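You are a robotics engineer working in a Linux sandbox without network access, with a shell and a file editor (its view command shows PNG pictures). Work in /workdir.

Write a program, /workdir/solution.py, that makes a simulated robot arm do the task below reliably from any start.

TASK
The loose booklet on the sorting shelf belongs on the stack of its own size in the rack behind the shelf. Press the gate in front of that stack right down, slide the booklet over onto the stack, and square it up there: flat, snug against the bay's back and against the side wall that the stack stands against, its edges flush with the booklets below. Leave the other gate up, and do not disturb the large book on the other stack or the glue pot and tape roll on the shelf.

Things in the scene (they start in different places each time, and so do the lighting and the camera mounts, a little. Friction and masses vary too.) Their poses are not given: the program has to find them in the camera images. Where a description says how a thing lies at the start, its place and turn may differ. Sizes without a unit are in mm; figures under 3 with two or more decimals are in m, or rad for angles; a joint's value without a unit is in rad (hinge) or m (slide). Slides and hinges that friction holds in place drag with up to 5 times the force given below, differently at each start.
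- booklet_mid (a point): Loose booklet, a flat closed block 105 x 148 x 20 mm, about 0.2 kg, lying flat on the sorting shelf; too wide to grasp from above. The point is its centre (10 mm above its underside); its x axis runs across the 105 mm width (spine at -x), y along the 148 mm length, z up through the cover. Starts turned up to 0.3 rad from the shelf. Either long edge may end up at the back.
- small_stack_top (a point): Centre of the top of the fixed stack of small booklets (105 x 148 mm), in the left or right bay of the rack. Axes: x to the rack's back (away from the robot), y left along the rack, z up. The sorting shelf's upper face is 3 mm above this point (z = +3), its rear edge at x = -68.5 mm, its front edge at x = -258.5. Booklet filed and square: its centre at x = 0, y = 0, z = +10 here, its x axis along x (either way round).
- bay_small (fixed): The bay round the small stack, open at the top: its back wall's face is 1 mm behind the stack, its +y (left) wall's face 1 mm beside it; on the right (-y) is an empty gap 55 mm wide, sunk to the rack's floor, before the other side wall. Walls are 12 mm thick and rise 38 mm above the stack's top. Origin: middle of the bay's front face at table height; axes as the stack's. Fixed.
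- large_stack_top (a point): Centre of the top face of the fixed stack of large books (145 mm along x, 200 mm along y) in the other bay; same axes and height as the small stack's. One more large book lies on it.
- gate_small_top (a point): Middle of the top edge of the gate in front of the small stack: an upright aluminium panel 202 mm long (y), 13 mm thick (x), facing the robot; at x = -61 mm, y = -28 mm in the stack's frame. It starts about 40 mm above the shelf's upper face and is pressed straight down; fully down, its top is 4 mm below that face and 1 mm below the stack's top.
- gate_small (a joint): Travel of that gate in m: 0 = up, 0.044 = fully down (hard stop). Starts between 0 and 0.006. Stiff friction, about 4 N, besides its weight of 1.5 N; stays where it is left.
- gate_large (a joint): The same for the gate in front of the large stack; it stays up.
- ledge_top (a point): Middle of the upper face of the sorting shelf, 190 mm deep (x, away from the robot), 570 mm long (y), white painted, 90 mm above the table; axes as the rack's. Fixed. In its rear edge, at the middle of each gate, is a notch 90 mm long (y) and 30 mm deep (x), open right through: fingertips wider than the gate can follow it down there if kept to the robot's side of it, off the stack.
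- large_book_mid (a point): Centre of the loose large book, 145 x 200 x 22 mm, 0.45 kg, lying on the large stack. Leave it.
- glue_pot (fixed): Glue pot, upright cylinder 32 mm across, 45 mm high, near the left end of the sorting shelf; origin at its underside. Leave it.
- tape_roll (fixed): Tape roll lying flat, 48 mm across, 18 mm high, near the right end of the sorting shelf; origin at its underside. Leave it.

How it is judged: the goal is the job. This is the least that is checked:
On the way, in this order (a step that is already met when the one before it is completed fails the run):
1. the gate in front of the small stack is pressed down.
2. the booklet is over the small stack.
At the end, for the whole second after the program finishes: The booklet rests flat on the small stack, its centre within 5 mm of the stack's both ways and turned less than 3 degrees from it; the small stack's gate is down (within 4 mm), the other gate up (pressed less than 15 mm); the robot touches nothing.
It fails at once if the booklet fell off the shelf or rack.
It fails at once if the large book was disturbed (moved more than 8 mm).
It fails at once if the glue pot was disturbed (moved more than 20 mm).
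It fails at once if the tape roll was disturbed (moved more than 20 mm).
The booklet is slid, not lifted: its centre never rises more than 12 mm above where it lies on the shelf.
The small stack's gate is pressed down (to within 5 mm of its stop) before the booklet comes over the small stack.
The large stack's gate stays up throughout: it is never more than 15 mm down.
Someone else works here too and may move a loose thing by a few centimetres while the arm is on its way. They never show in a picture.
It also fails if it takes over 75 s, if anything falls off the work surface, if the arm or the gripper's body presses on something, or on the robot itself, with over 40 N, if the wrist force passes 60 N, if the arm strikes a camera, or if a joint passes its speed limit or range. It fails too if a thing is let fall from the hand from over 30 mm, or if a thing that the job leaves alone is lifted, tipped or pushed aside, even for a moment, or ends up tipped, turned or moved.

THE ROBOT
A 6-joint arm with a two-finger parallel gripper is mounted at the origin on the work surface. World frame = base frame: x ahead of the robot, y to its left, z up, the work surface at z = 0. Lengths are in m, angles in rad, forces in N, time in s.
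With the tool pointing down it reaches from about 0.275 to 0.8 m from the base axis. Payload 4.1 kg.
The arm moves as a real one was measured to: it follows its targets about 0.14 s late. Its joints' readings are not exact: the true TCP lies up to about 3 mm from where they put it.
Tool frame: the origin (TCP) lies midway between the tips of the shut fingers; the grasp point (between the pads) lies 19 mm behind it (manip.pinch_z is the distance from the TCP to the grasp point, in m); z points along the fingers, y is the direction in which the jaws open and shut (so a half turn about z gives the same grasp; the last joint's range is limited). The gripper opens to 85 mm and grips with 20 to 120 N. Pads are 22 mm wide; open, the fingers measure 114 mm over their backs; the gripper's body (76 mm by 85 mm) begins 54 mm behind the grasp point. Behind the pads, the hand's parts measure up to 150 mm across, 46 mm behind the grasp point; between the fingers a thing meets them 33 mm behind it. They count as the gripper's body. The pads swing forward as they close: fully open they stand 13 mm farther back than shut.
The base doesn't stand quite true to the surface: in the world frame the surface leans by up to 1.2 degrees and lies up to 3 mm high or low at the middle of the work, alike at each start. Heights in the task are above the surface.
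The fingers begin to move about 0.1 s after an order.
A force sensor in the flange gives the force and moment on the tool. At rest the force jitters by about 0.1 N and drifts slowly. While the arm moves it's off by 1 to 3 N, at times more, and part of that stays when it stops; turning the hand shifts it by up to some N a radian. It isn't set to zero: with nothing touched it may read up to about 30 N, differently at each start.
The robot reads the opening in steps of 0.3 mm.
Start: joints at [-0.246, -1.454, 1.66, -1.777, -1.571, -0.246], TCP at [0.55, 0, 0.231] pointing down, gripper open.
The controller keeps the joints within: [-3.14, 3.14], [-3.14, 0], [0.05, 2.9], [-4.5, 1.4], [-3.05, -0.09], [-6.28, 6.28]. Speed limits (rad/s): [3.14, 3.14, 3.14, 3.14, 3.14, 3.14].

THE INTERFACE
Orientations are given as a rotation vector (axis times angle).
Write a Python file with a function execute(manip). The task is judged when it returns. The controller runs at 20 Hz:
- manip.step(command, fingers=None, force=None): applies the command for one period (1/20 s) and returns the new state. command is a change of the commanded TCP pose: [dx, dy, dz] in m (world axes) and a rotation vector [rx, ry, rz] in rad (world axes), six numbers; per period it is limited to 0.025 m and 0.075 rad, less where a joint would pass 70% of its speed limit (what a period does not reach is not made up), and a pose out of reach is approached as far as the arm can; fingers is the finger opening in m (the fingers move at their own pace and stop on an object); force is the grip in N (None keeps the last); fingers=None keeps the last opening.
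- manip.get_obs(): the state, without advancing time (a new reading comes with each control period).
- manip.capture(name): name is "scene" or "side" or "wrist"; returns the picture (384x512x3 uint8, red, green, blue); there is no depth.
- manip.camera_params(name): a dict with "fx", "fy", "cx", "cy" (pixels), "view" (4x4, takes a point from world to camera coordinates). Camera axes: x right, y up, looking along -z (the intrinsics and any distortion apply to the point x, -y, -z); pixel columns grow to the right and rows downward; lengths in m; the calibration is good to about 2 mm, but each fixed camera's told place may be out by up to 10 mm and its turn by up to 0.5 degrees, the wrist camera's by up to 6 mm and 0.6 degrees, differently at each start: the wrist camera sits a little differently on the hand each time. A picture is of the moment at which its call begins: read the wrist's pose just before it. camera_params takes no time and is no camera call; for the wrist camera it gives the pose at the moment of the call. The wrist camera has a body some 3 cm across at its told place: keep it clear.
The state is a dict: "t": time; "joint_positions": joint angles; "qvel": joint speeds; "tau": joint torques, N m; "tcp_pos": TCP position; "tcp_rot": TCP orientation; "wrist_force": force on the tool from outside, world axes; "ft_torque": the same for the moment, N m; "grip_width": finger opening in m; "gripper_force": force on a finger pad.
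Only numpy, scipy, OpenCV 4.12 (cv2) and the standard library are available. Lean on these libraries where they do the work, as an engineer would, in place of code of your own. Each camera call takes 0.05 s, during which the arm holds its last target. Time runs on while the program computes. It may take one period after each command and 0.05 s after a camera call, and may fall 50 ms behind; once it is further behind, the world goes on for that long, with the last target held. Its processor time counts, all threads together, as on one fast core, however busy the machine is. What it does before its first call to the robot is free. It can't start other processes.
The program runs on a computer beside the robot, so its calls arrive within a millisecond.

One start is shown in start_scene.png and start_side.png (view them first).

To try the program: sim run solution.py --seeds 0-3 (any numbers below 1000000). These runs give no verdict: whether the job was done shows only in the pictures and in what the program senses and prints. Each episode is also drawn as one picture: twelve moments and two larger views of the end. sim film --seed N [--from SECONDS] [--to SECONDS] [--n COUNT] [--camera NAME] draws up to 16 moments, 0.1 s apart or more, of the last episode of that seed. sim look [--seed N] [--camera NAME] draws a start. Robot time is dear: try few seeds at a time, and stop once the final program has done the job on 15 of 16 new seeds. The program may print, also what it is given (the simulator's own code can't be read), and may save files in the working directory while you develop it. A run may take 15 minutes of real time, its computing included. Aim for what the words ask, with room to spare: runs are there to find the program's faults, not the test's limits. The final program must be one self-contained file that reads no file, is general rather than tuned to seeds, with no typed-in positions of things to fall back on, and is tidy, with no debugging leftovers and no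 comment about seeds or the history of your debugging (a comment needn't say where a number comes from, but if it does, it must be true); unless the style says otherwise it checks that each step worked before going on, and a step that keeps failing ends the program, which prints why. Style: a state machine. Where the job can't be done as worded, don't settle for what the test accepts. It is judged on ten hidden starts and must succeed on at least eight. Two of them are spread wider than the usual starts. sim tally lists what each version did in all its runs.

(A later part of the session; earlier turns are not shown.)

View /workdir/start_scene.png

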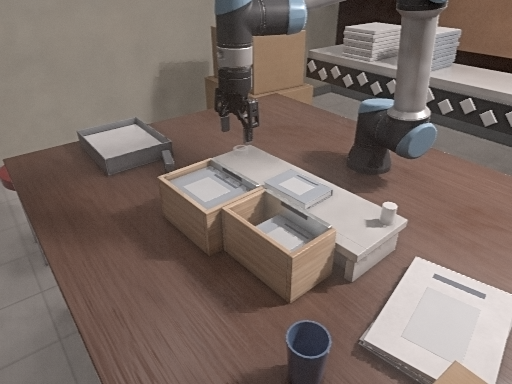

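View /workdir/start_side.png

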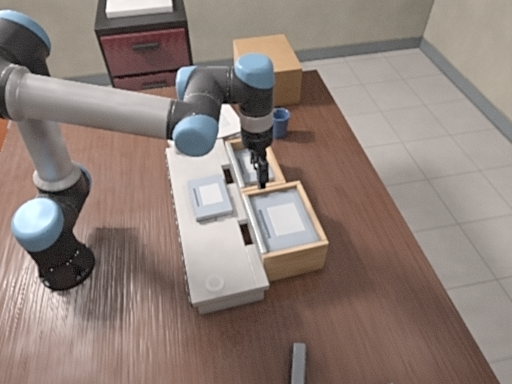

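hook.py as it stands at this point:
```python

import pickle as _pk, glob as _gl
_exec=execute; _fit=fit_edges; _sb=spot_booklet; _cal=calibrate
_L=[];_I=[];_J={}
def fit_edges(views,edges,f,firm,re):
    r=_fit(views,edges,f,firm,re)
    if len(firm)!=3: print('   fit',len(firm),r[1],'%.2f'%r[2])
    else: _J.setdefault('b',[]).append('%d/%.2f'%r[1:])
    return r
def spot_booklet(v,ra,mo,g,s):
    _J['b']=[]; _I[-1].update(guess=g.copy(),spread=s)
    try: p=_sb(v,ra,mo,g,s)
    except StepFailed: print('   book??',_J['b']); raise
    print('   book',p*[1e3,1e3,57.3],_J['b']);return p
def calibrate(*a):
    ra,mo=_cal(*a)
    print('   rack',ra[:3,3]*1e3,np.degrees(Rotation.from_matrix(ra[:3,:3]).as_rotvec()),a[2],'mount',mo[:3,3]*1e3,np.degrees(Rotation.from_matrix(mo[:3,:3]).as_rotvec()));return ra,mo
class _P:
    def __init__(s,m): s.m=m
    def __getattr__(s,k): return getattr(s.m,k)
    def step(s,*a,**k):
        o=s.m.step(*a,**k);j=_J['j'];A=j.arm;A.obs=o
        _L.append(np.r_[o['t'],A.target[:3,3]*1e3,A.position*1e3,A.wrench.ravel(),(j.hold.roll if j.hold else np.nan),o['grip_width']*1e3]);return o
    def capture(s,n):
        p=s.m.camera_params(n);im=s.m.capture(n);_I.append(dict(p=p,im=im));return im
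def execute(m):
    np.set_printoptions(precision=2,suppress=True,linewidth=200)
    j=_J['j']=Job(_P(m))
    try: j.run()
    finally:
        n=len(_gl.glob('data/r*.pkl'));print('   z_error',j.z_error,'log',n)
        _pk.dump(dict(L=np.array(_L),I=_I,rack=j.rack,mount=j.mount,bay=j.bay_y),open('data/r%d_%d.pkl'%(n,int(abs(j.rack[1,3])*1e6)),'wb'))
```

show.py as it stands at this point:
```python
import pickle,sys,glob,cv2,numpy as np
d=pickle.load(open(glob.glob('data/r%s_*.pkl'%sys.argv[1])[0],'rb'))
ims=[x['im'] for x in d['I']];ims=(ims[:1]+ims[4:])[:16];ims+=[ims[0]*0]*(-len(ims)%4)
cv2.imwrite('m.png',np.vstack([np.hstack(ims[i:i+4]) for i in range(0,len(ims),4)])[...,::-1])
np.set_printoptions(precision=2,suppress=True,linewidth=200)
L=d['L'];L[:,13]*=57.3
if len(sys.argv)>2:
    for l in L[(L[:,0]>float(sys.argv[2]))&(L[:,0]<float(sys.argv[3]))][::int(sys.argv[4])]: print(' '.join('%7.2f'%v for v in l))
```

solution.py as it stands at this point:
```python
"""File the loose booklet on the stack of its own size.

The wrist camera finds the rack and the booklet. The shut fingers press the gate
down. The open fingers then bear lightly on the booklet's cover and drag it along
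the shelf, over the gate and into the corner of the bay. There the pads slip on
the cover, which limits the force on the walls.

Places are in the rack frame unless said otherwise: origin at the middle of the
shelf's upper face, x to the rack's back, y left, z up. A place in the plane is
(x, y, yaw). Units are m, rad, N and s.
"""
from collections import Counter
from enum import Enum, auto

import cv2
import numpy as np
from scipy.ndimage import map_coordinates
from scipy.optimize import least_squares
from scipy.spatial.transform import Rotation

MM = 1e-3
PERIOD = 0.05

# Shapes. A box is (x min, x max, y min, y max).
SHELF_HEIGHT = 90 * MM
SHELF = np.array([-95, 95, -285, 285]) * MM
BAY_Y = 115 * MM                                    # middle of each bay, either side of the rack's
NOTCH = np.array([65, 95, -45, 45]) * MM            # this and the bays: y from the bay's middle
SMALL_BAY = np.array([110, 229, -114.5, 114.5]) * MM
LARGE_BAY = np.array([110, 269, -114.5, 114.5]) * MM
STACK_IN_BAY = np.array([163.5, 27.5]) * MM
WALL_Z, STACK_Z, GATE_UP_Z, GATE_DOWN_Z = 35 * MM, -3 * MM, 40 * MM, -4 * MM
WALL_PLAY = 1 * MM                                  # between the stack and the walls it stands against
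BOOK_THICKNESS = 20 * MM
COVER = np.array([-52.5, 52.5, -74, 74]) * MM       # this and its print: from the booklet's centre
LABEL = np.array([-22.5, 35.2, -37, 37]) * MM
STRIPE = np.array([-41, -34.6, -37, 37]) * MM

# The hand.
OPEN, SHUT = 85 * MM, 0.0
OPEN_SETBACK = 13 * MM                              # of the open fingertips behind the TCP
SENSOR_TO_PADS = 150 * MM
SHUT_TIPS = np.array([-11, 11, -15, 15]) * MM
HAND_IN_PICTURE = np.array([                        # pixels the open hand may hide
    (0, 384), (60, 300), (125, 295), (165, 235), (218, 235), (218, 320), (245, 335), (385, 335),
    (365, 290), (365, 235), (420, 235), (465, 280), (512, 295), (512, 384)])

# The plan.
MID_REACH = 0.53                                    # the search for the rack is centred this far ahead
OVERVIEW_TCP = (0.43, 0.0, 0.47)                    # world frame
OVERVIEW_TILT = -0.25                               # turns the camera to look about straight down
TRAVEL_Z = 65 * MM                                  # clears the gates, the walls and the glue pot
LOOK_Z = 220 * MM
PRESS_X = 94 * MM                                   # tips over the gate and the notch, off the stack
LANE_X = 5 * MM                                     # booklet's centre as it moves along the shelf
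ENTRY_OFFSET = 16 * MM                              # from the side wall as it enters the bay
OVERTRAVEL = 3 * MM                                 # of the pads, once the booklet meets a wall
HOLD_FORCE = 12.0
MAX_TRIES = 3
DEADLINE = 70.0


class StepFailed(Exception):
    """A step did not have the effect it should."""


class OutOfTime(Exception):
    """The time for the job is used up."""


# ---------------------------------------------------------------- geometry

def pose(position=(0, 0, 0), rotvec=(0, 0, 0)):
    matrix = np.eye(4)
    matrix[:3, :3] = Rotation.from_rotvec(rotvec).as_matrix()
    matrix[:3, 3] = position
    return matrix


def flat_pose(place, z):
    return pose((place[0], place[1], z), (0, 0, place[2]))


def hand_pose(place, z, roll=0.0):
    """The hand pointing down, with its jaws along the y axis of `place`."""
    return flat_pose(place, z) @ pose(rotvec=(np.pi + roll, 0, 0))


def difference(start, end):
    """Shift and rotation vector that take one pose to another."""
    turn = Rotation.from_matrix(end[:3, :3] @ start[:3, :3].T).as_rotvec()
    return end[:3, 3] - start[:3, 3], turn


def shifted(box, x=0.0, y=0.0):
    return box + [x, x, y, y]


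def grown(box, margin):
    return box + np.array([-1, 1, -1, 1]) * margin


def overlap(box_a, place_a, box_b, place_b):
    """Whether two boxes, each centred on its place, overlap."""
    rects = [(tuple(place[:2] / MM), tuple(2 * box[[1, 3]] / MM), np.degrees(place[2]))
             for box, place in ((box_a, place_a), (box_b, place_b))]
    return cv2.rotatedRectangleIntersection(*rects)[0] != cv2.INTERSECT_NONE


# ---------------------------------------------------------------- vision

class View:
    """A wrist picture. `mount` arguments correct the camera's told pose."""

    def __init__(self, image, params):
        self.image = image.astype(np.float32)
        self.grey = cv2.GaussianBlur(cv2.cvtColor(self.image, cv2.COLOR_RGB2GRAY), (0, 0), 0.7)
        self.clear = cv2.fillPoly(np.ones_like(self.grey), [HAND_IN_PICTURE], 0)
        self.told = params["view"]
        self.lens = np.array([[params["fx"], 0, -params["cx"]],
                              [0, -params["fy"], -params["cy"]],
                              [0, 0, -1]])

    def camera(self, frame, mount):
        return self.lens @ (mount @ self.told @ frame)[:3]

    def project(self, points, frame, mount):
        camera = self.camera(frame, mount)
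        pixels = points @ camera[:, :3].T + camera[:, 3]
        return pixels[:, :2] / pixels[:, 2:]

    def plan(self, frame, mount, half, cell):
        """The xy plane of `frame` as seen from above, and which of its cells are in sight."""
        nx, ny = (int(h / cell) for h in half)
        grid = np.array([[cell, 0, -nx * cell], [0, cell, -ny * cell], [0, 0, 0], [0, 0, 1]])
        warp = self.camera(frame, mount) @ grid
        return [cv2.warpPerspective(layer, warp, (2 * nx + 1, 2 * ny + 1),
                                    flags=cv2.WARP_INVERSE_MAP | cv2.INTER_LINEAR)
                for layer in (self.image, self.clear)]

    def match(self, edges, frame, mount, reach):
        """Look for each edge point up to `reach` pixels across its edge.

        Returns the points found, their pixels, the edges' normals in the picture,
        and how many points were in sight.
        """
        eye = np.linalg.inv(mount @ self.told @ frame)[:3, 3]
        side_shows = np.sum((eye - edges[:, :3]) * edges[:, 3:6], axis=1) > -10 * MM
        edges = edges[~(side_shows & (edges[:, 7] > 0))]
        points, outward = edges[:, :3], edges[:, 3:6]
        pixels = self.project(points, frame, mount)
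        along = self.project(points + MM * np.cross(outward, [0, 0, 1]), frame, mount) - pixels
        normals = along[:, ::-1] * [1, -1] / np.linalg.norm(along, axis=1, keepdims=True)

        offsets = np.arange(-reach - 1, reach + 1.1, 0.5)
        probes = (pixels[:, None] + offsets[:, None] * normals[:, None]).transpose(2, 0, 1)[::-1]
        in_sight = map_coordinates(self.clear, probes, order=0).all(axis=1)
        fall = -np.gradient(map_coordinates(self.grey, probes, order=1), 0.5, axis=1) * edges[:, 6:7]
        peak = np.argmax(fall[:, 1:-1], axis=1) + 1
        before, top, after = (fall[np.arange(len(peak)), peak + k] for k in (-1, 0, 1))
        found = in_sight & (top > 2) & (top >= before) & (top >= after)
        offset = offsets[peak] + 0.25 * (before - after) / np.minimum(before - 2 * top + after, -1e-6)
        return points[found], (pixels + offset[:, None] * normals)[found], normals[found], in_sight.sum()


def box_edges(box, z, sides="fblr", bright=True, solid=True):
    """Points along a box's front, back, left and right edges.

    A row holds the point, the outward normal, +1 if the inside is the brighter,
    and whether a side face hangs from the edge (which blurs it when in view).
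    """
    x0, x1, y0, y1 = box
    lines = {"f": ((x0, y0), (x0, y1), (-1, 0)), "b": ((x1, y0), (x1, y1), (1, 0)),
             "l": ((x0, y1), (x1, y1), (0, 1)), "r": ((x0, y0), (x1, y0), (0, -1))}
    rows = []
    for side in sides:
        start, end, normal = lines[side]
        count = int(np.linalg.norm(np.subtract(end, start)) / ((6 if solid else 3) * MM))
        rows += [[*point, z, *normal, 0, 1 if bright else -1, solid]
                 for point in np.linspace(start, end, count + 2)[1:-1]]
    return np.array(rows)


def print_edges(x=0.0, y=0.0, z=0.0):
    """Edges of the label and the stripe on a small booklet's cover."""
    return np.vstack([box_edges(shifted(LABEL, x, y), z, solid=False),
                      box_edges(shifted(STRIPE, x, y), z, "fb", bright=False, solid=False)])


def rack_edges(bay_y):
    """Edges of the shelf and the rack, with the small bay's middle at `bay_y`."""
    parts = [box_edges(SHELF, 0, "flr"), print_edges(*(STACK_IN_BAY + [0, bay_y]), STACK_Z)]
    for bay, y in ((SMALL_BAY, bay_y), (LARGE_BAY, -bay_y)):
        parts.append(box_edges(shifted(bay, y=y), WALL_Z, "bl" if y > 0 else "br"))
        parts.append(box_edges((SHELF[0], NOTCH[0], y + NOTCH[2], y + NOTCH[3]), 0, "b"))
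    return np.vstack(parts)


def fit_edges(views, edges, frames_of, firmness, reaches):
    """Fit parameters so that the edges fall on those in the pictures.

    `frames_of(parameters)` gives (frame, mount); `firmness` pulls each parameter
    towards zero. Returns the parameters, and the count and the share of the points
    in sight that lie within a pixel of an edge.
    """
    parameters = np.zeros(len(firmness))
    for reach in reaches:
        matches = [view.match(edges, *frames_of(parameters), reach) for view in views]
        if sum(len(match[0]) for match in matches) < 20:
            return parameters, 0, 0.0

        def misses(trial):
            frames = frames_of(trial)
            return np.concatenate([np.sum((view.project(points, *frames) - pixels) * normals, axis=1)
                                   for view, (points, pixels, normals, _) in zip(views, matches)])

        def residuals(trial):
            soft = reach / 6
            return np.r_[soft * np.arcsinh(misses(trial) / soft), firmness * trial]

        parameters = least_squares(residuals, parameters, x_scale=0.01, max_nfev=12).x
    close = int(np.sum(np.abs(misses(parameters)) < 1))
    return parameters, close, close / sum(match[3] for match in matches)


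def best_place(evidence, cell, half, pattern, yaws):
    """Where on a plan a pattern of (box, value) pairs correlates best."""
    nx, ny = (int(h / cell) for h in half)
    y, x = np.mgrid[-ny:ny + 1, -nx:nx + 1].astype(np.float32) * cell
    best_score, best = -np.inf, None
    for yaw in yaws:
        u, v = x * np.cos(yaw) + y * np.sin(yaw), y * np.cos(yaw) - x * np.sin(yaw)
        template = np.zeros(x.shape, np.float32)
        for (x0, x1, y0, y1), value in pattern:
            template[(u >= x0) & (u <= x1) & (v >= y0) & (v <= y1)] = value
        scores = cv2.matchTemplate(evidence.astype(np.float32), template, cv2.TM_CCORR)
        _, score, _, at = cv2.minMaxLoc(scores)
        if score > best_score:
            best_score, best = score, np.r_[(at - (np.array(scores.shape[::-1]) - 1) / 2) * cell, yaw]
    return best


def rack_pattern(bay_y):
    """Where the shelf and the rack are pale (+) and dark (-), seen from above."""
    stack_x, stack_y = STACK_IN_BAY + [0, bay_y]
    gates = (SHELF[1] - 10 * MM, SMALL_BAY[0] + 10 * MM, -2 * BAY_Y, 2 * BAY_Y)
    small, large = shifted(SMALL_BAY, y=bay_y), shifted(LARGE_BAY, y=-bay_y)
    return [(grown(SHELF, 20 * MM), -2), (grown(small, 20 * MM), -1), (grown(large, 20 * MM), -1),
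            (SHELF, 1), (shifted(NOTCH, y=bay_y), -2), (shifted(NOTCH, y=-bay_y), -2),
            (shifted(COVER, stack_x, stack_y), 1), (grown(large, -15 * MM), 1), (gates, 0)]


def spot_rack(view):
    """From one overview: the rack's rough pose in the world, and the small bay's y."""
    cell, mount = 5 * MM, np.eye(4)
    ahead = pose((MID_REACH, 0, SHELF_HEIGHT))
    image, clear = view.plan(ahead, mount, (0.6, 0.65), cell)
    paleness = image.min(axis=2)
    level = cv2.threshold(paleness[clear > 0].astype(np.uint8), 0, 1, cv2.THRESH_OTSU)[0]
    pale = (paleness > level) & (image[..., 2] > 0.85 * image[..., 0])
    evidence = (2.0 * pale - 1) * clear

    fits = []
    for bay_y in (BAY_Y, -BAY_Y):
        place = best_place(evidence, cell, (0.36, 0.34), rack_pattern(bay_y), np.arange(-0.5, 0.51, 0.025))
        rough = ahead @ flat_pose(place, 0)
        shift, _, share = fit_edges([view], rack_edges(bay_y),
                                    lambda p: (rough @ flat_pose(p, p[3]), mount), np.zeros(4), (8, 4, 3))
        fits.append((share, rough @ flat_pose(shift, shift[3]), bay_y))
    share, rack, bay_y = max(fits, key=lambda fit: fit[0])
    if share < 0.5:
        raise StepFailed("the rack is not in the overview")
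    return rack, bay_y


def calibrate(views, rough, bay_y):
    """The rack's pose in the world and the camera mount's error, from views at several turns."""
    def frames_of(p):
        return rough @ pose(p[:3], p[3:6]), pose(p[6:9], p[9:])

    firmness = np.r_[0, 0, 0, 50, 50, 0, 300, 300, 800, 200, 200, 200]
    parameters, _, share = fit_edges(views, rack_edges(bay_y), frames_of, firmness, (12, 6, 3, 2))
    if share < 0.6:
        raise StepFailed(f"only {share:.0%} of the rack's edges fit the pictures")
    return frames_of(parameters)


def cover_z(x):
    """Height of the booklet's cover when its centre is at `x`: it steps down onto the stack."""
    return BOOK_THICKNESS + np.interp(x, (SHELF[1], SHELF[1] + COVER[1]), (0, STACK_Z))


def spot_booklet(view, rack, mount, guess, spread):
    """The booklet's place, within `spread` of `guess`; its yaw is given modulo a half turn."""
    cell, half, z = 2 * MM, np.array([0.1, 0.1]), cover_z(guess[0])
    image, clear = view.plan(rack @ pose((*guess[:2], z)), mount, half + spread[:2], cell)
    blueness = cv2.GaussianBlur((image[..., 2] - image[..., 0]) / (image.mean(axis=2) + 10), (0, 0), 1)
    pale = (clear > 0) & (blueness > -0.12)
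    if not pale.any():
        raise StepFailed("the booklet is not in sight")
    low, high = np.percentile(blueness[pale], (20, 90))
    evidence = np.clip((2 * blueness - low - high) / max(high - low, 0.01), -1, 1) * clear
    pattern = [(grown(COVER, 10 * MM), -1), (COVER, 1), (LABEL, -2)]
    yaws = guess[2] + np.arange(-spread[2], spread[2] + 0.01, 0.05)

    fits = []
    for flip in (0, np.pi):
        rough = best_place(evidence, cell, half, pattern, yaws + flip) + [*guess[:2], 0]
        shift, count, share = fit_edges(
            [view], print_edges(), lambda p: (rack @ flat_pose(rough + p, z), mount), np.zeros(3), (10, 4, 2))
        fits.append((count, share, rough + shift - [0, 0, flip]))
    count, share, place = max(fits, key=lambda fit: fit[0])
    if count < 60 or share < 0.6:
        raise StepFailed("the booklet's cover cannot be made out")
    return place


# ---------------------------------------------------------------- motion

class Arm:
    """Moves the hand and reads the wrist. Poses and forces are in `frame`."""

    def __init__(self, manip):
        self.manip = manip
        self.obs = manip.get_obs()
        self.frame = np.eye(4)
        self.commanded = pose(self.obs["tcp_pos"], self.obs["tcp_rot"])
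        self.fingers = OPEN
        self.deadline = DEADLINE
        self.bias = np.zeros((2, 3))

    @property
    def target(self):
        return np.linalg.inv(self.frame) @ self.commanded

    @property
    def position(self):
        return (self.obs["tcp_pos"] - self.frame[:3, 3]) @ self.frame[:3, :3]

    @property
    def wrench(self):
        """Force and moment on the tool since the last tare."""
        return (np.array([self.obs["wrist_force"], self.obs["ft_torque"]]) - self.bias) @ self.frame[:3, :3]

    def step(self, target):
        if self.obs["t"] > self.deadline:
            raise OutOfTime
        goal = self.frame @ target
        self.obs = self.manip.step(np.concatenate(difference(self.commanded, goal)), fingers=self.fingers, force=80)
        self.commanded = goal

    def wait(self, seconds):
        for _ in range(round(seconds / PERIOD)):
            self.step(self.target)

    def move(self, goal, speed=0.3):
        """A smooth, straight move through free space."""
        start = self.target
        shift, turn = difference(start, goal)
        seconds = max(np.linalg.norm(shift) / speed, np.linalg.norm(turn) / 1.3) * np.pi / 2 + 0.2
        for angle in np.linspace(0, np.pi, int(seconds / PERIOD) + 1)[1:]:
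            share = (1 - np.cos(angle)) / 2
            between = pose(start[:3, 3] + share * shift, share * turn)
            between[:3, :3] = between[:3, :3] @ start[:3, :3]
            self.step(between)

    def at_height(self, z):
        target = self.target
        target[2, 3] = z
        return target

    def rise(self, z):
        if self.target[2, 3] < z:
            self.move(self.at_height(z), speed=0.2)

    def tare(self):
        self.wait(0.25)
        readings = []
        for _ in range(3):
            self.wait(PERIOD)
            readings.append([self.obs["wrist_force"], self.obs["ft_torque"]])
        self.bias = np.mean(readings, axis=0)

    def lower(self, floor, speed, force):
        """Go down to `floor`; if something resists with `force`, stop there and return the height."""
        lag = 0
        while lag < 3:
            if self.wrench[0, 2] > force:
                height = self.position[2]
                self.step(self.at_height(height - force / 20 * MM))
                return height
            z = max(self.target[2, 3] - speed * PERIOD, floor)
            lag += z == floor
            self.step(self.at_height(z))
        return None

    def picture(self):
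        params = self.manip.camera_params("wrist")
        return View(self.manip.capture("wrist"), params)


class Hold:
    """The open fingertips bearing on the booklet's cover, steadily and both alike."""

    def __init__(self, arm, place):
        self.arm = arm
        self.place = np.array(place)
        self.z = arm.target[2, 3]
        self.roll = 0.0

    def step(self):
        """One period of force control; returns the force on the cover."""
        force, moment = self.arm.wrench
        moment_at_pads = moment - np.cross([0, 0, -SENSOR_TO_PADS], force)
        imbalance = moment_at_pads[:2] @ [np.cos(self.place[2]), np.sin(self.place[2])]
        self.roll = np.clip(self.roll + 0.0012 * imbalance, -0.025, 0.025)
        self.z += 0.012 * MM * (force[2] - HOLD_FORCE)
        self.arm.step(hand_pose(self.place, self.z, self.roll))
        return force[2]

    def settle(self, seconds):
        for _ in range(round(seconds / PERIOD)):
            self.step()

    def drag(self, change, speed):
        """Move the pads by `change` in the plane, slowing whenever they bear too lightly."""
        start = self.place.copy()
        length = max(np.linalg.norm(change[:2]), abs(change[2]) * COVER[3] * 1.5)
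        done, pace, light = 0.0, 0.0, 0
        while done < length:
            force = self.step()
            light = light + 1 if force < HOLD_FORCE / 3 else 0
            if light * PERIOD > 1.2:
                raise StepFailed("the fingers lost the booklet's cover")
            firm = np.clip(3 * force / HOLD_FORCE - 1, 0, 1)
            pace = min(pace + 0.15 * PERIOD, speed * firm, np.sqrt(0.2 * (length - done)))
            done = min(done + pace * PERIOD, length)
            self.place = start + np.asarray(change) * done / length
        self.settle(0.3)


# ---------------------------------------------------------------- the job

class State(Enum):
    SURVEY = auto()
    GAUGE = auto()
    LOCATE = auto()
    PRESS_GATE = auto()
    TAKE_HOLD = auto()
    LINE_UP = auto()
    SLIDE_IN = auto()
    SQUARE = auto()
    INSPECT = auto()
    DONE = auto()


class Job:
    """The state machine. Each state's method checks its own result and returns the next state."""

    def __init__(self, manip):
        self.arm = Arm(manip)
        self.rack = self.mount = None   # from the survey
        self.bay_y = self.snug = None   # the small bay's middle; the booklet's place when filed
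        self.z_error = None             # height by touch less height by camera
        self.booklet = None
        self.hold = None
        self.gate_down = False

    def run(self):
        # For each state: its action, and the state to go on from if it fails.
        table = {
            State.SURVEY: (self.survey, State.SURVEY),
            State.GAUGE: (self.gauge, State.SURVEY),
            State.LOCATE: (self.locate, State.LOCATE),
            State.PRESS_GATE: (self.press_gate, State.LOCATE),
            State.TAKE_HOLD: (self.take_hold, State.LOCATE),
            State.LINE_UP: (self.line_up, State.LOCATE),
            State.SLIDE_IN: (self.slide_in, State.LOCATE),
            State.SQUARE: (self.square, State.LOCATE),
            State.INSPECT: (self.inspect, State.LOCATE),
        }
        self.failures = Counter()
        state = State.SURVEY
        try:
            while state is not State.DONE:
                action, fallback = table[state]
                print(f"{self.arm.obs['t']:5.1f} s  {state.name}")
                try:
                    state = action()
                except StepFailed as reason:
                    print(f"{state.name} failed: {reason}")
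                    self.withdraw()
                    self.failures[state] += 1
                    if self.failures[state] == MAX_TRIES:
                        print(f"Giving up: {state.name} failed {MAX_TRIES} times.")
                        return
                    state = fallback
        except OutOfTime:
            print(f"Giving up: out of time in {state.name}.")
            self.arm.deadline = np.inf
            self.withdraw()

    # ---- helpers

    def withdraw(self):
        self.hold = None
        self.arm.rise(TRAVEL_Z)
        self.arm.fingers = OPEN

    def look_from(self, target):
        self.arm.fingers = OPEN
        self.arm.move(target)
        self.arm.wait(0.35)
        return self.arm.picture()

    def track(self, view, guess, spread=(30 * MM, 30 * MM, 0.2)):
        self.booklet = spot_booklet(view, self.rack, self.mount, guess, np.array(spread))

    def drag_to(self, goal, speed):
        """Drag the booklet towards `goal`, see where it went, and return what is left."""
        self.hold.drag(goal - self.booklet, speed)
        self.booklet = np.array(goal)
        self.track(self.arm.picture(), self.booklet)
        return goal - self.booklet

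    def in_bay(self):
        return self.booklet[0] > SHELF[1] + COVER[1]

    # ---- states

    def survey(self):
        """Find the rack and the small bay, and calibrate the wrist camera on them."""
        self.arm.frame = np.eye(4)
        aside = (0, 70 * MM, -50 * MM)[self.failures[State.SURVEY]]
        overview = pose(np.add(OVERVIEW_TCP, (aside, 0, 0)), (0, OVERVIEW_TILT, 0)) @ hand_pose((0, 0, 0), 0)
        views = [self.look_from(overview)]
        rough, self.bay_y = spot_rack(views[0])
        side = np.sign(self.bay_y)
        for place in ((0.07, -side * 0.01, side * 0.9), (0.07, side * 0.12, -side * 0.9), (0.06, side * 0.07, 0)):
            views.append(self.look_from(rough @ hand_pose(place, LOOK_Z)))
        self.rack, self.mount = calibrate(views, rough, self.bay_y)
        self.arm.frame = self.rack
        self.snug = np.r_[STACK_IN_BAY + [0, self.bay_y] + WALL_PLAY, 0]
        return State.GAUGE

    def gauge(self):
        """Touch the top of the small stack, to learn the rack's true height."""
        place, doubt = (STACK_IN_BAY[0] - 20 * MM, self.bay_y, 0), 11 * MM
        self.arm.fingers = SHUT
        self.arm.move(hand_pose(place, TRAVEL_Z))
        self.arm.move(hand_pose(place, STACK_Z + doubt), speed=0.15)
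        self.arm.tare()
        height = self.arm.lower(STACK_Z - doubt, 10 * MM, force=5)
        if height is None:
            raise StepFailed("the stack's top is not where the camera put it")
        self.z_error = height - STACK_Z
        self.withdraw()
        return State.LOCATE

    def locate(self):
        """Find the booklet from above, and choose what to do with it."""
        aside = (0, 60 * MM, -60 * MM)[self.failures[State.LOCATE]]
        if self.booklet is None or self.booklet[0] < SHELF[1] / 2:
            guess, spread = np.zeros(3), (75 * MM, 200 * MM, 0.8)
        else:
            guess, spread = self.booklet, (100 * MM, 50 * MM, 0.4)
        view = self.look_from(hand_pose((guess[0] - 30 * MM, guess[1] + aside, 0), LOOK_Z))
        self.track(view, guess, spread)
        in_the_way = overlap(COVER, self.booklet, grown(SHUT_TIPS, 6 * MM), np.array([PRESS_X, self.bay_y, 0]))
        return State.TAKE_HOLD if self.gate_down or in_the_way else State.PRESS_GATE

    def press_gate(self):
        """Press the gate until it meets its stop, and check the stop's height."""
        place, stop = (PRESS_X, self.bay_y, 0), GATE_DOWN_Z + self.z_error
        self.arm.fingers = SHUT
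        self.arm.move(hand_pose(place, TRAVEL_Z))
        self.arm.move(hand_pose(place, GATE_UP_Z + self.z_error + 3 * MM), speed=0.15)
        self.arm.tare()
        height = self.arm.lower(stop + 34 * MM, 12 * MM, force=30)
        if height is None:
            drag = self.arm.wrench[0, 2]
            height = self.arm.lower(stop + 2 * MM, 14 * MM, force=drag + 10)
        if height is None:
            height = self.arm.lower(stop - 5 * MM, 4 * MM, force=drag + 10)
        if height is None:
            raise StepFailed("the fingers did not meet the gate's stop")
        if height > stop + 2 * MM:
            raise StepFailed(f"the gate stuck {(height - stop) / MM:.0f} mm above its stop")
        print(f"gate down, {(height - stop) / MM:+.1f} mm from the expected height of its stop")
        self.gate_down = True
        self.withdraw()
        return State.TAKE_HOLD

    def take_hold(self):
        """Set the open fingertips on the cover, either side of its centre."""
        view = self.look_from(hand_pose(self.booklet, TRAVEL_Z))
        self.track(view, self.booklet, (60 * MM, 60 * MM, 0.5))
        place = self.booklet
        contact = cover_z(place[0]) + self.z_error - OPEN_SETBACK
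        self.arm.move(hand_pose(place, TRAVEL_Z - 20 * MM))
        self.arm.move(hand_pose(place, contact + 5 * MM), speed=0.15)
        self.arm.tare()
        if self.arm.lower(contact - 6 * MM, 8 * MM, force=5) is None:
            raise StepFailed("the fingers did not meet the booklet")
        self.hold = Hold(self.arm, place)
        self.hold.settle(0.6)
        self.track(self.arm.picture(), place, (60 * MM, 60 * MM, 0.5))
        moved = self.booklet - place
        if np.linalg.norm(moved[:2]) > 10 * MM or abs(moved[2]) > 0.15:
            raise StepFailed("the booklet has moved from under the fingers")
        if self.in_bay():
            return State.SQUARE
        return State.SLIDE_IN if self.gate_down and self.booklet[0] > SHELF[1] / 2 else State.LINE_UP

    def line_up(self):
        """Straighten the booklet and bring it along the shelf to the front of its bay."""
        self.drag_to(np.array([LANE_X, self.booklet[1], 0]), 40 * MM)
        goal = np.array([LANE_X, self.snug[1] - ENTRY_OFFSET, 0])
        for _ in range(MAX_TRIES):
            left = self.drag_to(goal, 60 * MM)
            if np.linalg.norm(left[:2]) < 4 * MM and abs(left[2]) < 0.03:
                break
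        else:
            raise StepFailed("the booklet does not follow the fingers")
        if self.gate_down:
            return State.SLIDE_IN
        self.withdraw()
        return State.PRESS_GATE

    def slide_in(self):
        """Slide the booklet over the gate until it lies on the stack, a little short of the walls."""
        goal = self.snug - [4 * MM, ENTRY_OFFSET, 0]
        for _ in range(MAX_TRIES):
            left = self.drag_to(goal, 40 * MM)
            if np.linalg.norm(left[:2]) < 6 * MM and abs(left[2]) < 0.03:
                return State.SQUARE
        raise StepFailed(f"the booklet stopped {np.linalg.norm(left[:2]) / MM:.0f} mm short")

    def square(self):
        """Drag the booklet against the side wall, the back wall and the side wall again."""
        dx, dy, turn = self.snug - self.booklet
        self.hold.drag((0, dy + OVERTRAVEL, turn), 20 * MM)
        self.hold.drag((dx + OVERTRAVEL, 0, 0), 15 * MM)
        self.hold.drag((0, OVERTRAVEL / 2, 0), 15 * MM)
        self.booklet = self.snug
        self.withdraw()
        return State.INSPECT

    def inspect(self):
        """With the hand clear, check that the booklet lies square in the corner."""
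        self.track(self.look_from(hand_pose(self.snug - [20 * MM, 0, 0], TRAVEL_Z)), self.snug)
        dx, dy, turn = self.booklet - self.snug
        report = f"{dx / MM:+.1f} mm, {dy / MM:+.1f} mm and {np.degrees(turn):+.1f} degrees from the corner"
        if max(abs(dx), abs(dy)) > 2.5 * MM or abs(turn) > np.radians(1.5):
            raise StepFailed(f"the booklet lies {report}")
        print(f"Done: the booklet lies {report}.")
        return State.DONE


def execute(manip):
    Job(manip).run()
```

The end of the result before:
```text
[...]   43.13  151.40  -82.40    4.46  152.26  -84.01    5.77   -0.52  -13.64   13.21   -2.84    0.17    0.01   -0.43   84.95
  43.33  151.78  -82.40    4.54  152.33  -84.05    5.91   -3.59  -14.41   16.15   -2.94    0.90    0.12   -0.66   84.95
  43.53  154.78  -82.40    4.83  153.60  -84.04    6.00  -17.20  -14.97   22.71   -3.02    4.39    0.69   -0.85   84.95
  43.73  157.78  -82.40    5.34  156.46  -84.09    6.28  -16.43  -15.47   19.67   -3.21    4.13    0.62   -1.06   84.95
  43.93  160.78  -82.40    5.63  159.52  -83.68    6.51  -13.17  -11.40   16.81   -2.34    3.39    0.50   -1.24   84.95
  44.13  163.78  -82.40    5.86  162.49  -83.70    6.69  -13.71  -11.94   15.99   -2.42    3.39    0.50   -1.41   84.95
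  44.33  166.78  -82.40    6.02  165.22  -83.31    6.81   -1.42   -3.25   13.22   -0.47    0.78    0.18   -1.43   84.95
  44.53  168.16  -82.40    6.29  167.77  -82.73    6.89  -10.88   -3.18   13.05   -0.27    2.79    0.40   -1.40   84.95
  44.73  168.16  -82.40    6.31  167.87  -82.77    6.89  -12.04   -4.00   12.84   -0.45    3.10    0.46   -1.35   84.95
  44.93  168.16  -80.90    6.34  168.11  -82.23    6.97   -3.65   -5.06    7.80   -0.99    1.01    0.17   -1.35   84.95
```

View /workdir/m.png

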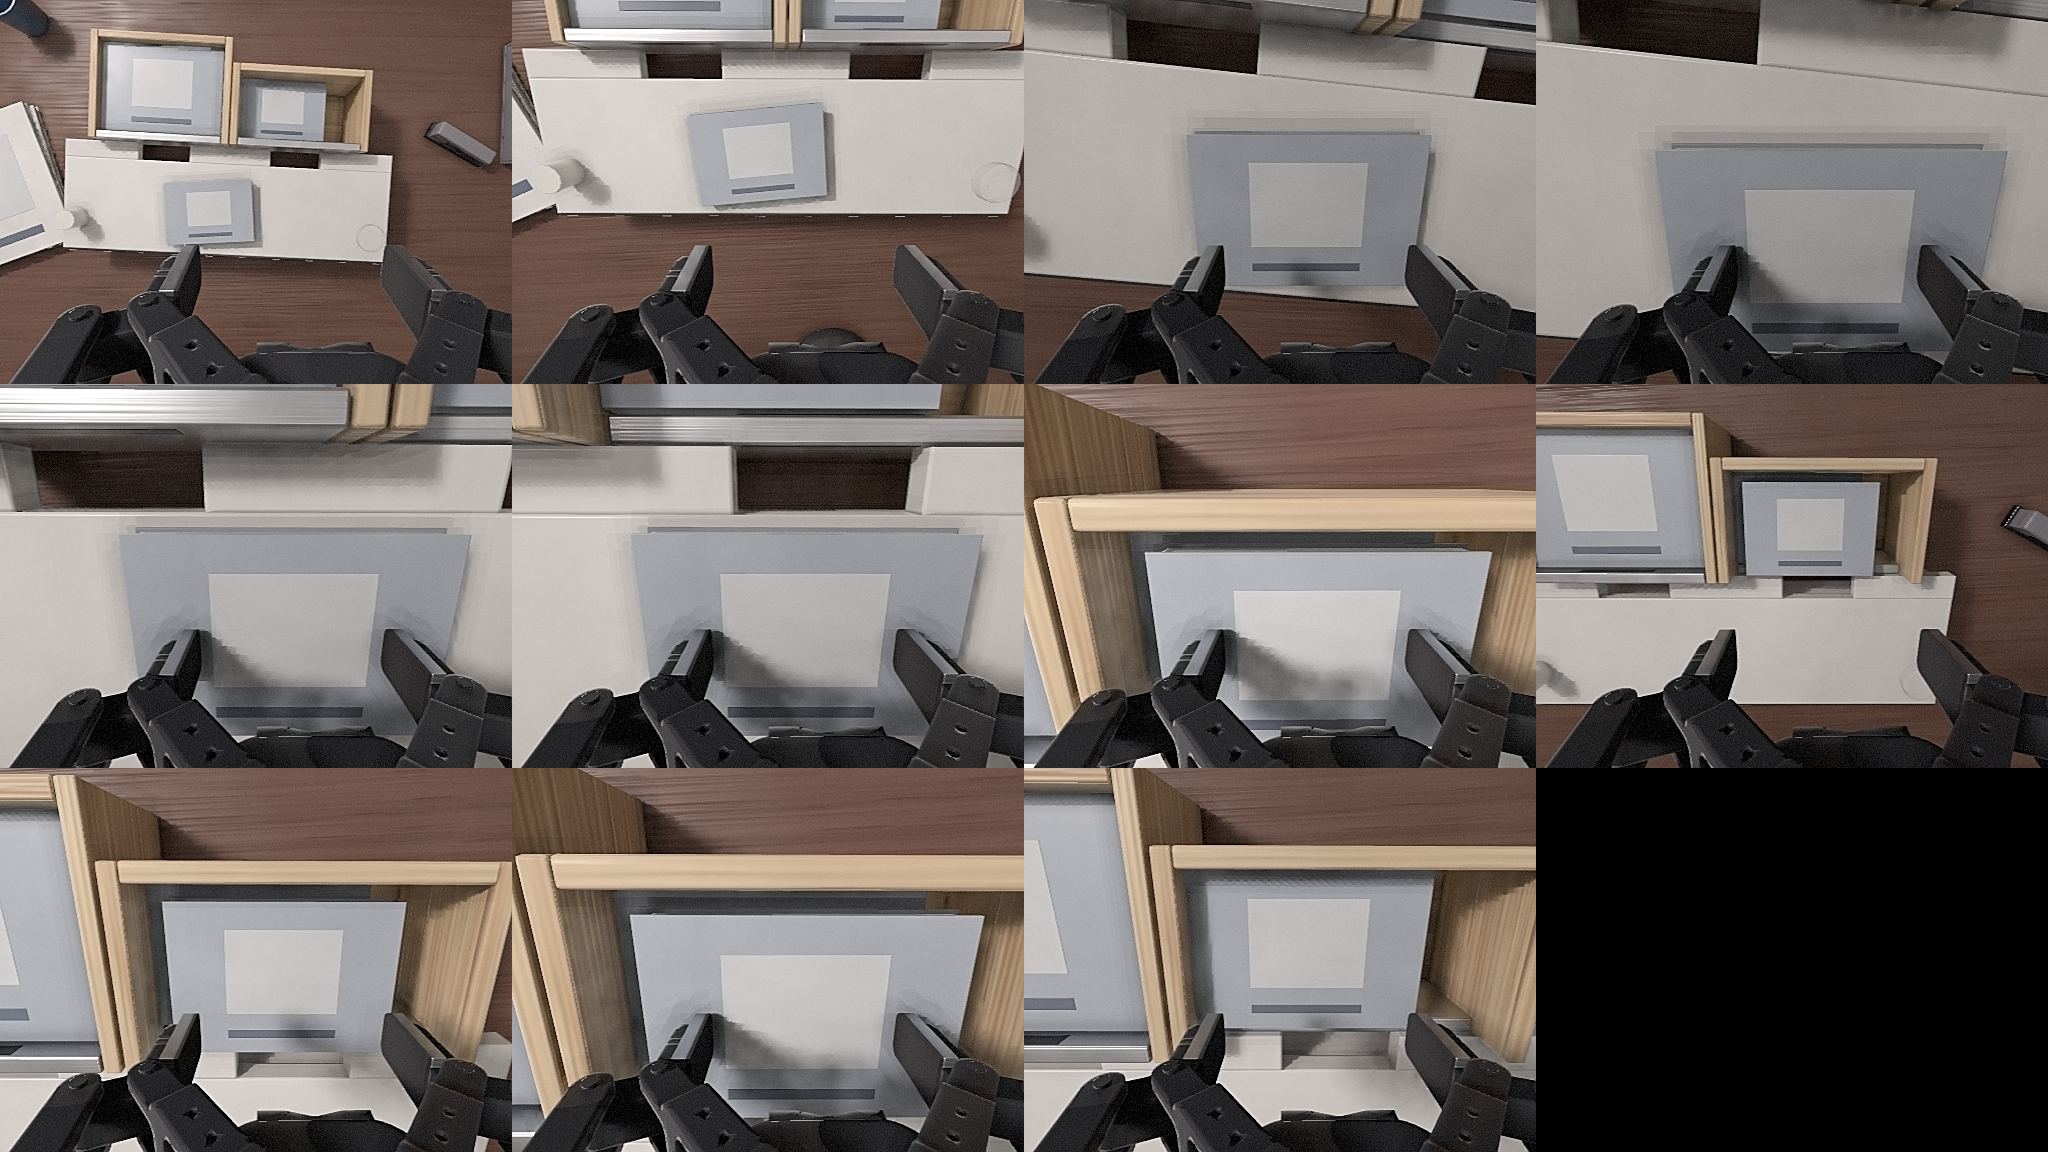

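```bash
cd /workdir; python3 - <<'E'
s=open('solution.py').read()
def rep(a,b):
    global s
    assert s.count(a)==1,a
    s=s.replace(a,b)
rep('SENSOR_TO_PADS = 150','SENSOR_TO_PADS = 255')
a=s.index('def spot_booklet');b=s.index('# ---------------------------------------------------------------- motion')
s=s[:a]+'''def fit_cover(view, rack, mount, rough, z):
    """Refine a cover's place from its print. Returns a score and the place, or None if it fits badly."""
    def frames_of(p):
        return rack @ flat_pose(rough + p[:3], z + p[3]), mount

    span = view.project(np.array([[0, 0, 0], [0, 5 * MM, 0]]), *frames_of(np.zeros(4)))
    reach = round(np.linalg.norm(span[1] - span[0]))
    shift, count, share = fit_edges([view], print_edges(), frames_of, np.r_[0, 0, 0, 400], (reach, 4, 2))
    if count < 50 or share < 0.7 or abs(shift[3]) > 9 * MM:
        return None
    return count * share, rough + shift[:3]


def spot_booklet(view, rack, mount, guess, spread, flips):
    """The booklet's place, within `spread` of `guess`, and which of `flips` its print is turned by."""
    cell, half, z = 2 * MM, np.array([0.1, 0.1]), cover_z(guess[0])
    image, clear = view.plan(rack @ pose((*guess[:2], z)), mount, half + spread[:2], cell)
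    blueness = cv2.GaussianBlur((image[..., 2] - image[..., 0]) / (image.mean(axis=2) + 10), (0, 0), 1)
    pale = (clear > 0) & (blueness > -0.12)
    if not pale.any():
        raise StepFailed("the booklet is not in sight")
    low, high = np.percentile(blueness[pale], (20, 93))
    evidence = np.clip((2 * blueness - low - high) / max(high - low, 0.01), -1, 1) * clear
    pattern = [(grown(COVER, 10 * MM), -1), (COVER, 1), (LABEL, -2)]
    yaws = guess[2] + np.arange(-spread[2], spread[2] + 0.01, 0.05)

    fits = []
    for flip in flips:
        rough = best_place(evidence, cell, half, pattern, yaws + flip) + [*guess[:2], 0]
        fit = fit_cover(view, rack, mount, rough, cover_z(rough[0]))
        if fit:
            fits.append((fit[0], fit[1] - [0, 0, flip], flip))
    if not fits:
        raise StepFailed("the booklet's cover cannot be made out")
    return max(fits, key=lambda fit: fit[0])[1:]


'''+s[b:]
rep('''    def drag(self, change, speed):''','''    def relax(self):
        """Give way sideways, so that the booklet no longer bears on a wall."""
        for _ in range(round(0.5 / PERIOD)):
            self.place[:2] += 0.025 * MM * self.arm.wrench[0, :2]
            self.step()

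    def drag(self, change, speed):''')
rep('self.place = np.array(place)','self.place = np.array(place, float)')
rep('''        self.booklet = None
''','''        self.booklet = None
        self.flips = (0, np.pi)         # ways round that the booklet may lie
''')
rep('''        self.booklet = spot_booklet(view, self.rack, self.mount, guess, np.array(spread))
''','''        self.booklet, flip = spot_booklet(view, self.rack, self.mount, guess, np.array(spread), self.flips)
        self.flips = (flip,)

    def look_into_bay(self):
        return self.look_from(hand_pose((STACK_IN_BAY[0] - 20 * MM, self.bay_y, 0), TRAVEL_Z))
''')
rep('''        self.snug = np.r_[STACK_IN_BAY + [0, self.bay_y] + WALL_PLAY, 0]
''','')
rep('''        """Touch the top of the small stack, to learn the rack's true height."""
        place, doubt = (STACK_IN_BAY[0] - 20 * MM, self.bay_y, 0), 11 * MM
        self.arm.fingers = SHUT
        self.arm.move(hand_pose(place, TRAVEL_Z))
        self.arm.move(hand_pose(place, STACK_Z + doubt), speed=0.15)
''','''        """Look at the small stack from close by, and touch its top to learn the rack's true height."""
        expected = np.r_[STACK_IN_BAY + [0, self.bay_y], 0]
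        fit = fit_cover(self.look_into_bay(), self.rack, self.mount, expected, STACK_Z)
        if not fit:
            raise StepFailed("the small stack is not where the survey put it")
        self.snug = fit[1] + [WALL_PLAY, WALL_PLAY, 0]
        doubt = 11 * MM
        self.arm.fingers = SHUT
        self.arm.wait(0.4)
        self.arm.move(self.arm.at_height(STACK_Z + doubt), speed=0.15)
''')
rep('''        view = self.look_from(hand_pose((guess[0] - 30 * MM''','''        self.flips = (0, np.pi)
        view = self.look_from(hand_pose((guess[0] - 30 * MM''')
rep('contact - 6 * MM','contact - 8 * MM')
rep('''        goal = self.snug - [4 * MM, ENTRY_OFFSET, 0]
        for _ in range(MAX_TRIES):
            left = self.drag_to(goal, 40 * MM)
            if np.linalg.norm(left[:2]) < 6 * MM and abs(left[2]) < 0.03:
''','''        goal = self.snug - [4 * MM, ENTRY_OFFSET, 0]
        before_step = np.array([SHELF[1] + COVER[1] - 8 * MM, goal[1], 0])
        if self.booklet[0] < before_step[0]:
            self.hold.drag(before_step - self.booklet, 40 * MM)
            self.booklet = before_step
        for _ in range(MAX_TRIES):
            left = self.drag_to(goal, 15 * MM)
            if np.linalg.norm(left[:2]) < 7 * MM and abs(left[2]) < 0.03:
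''')
a=s.index('        """Drag the booklet against the side wall');b=s.index('        self.booklet = self.snug\n')
s=s[:a]+'''        """Drag the booklet against the back wall, along it to the side wall, and to the back again."""
        dx, dy, turn = self.snug - self.booklet
        for change in ((dx + OVERTRAVEL, 0, turn), (0, dy + OVERTRAVEL, 0), (OVERTRAVEL, 0, 0)):
            self.hold.drag(change, 15 * MM)
            self.hold.relax()
'''+s[b:]
rep('self.look_from(hand_pose(self.snug - [20 * MM, 0, 0], TRAVEL_Z))','self.look_into_bay()')
open('solution.py','w').write(s)
h=open('hook.py').read()
h=h.replace('len(firm)!=3','len(firm)!=4 or not firm.any()').replace("'%d/%.2f'%r[1:]","'%d/%.2f dz%.1f'%(*r[1:],r[0][3]*1e3)").replace('g,s):','g,s,fl):').replace('_sb(v,ra,mo,g,s)','_sb(v,ra,mo,g,s,fl)').replace("p*[1e3","p[0]*[1e3").replace("j.z_error,","j.z_error,'snug',j.snug*[1e3,1e3,57.3],")
open('hook.py','w').write(h)
E
cat solution.py hook.py > dev.py; cat > t5.py <<'E'
from dev import *
import dev,pickle,glob,sys
np.set_printoptions(precision=2,suppress=True,linewidth=200)
d=pickle.load(open(glob.glob('data/r%s_*.pkl'%sys.argv[1])[0],'rb'))
dev._I.append({})
for x in d['I']:
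    if 'guess' in x:
        try: spot_booklet(View(x['im'],x['p']),d['rack'],d['mount'],x['guess'],x['spread'],(0,np.pi))
        except StepFailed: pass
E
python3 t5.py 0
```

```text
   book [-19.36  29.71   5.65] ['134/1.00 dz-0.1', '79/0.59 dz0.2']
   book [-19.41  29.53   5.7 ] ['134/1.00 dz-0.1', '78/0.58 dz0.3']
   book [-19.41  29.5    5.74] ['84/1.00 dz0.0', '62/0.56 dz0.3']
   book [ 4.92 29.57  0.07] ['84/1.00 dz0.3', '62/0.56 dz0.6']
   book [   5.55 -102.3     0.12] ['84/1.00 dz0.1', '62/0.56 dz0.5']
   book [ 152.14 -103.07    0.03] ['59/1.00 dz2.2', '64/0.60 dz2.1']
   book [ 152.41 -103.2    -0.02] ['134/1.00 dz0.9', '86/0.64 dz0.3']
   book [ 152.56 -102.99   -0.01] ['134/1.00 dz2.3', '90/0.67 dz2.6']
   book [ 152.35 -103.12    0.14] ['102/1.00 dz2.1', '77/0.70 dz2.8']
   book [163.94 -86.56   0.02] ['134/1.00 dz2.4', '78/0.58 dz2.6']
```

```bash
cd /workdir; sed -i 's/share < 0.7 or/share < 0.65 or/' solution.py; cat solution.py hook.py > dev.py; sim run dev.py --seeds 0-2
```

```text
seed 0: ran (43.43 s, 0.23 s of it while the program computed)
  peaks (forces smoothed over 0.04 s; joint_speed as a share of its limit): {'wrist_N': 31.4, 'joint_speed': 0.42}
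  printed:
      0.0 s  SURVEY
       fit 4 211 0.52
       fit 4 338 0.85
       fit 12 1134 0.97
       rack [502.25 -59.73  88.46] [ 0.76  0.45 -5.5 ] -0.115 mount [ 2.55 -2.    0.11] [-0.14  0.52  0.08]
      8.3 s  GAUGE
     13.3 s  LOCATE
       book [-22.21 -63.57   7.73] ['79/0.59 dz0.1', '134/1.00 dz-0.2']
     15.2 s  PRESS_GATE
    gate down, -0.9 mm from the expected height of its stop
     22.9 s  TAKE_HOLD
       book [-22.14 -63.56   7.72] ['134/1.00 dz0.1']
       book [-22.21 -63.73   7.77] ['100/1.00 dz-0.2']
     27.1 s  LINE_UP
       book [  5.01 -63.82   0.08] ['100/1.00 dz0.2']
       book [   5.43 -101.74    0.04] ['100/1.00 dz0.2']
     29.8 s  SLIDE_IN
       book [ 156.86 -103.24    0.27] ['77/1.00 dz2.8']
     35.8 s  SQUARE
     41.3 s  INSPECT
       book [164.13 -86.52  -0.03] ['126/1.00 dz2.8']
    Done: the booklet lies +0.2 mm, -0.1 mm and -0.0 degrees from the corner.
       z_error 0.0017966326224620544 snug [163.96 -86.41   0.02] log 1
seed 1: ran (43.5 s, 0.1 s of it while the program computed)
  peaks (forces smoothed over 0.04 s; joint_speed as a share of its limit): {'wrist_N': 29.19, 'joint_speed': 0.43}
  printed:
      0.0 s  SURVEY
       fit 4 365 0.90
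       fit 4 229 0.57
       fit 12 1072 0.96
       rack [491.32  -7.89  88.  ] [ 0.47  0.44 -2.42] 0.115 mount [-3.39 -0.64  0.31] [-0.25  0.29  0.07]
      8.1 s  GAUGE
     12.8 s  LOCATE
       book [ -9.72  64.2  -16.36] ['134/1.00 dz-1.6', '82/0.61 dz-1.5']
     14.8 s  PRESS_GATE
    gate down, -1.0 mm from the expected height of its stop
     22.6 s  TAKE_HOLD
       book [ -9.99  64.16 -16.29] ['133/1.00 dz-1.1']
       book [ -9.93  64.31 -16.43] ['85/0.94 dz-0.4']
     26.7 s  LINE_UP
       book [ 5.43 64.42 -0.22] ['71/0.80 dz0.3']
       book [  5.37 126.71   0.  ] ['72/0.80 dz0.4']
     29.9 s  SLIDE_IN
       book [155.91 128.15   0.01] ['83/0.94 dz2.1']
     36.0 s  SQUARE
     41.4 s  INSPECT
       book [163.82 143.13   0.12] ['118/1.00 dz2.2']
    Done: the booklet lies +0.0 mm, -0.2 mm and +0.1 degrees from the corner.
       z_error 0.002846652752529055 snug [163.77 143.37   0.02] log 2
seed 2: ran (45.32 s, 0.17 s of it while the program computed)
  peaks (forces smoothed over 0.04 s; joint_speed as a share of its limit): {'wrist_N': 28.81, 'joint_speed': 0.42}
  printed:
      0.0 s  SURVEY
       fit 4 216 0.55
       fit 4 347 0.96
       fit 12 1123 0.99
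       rack [526.25 -66.83  86.03] [0.58 0.3  5.07] -0.115 mount [ 0.69 -3.72 -0.22] [ 0.01 -0.11 -0.26]
      8.3 s  GAUGE
     13.0 s  LOCATE
       book [  6.53  50.39 -13.33] ['134/1.00 dz-0.2', '80/0.60 dz0.1']
     14.9 s  PRESS_GATE
    gate down, -0.9 mm from the expected height of its stop
     22.7 s  TAKE_HOLD
       book [  6.43  50.33 -13.36] ['134/1.00 dz-0.1']
       book [  6.58  50.26 -13.4 ] ['83/1.00 dz-0.1']
     27.1 s  LINE_UP
       book [ 5.61 50.12 -0.19] ['83/1.00 dz0.2']
       book [   4.9  -101.52    0.15] ['83/1.00 dz0.2']
     31.7 s  SLIDE_IN
       book [ 157.23 -103.18    0.05] ['80/1.00 dz1.8']
     37.7 s  SQUARE
     43.2 s  INSPECT
       book [164.42 -86.24  -0.02] ['120/1.00 dz2.1']
    Done: the booklet lies -0.0 mm, -0.2 mm and -0.1 degrees from the corner.
       z_error 0.0039058457251431805 snug [164.43 -86.05   0.1 ] log 3
seed 0 drawn, picture: /workdir/pics/film_10_0.png
seed 1 drawn, picture: /workdir/pics/film_10_1.png
seed 2 drawn, picture: /workdir/pics/film_10_2.png
3 run
```

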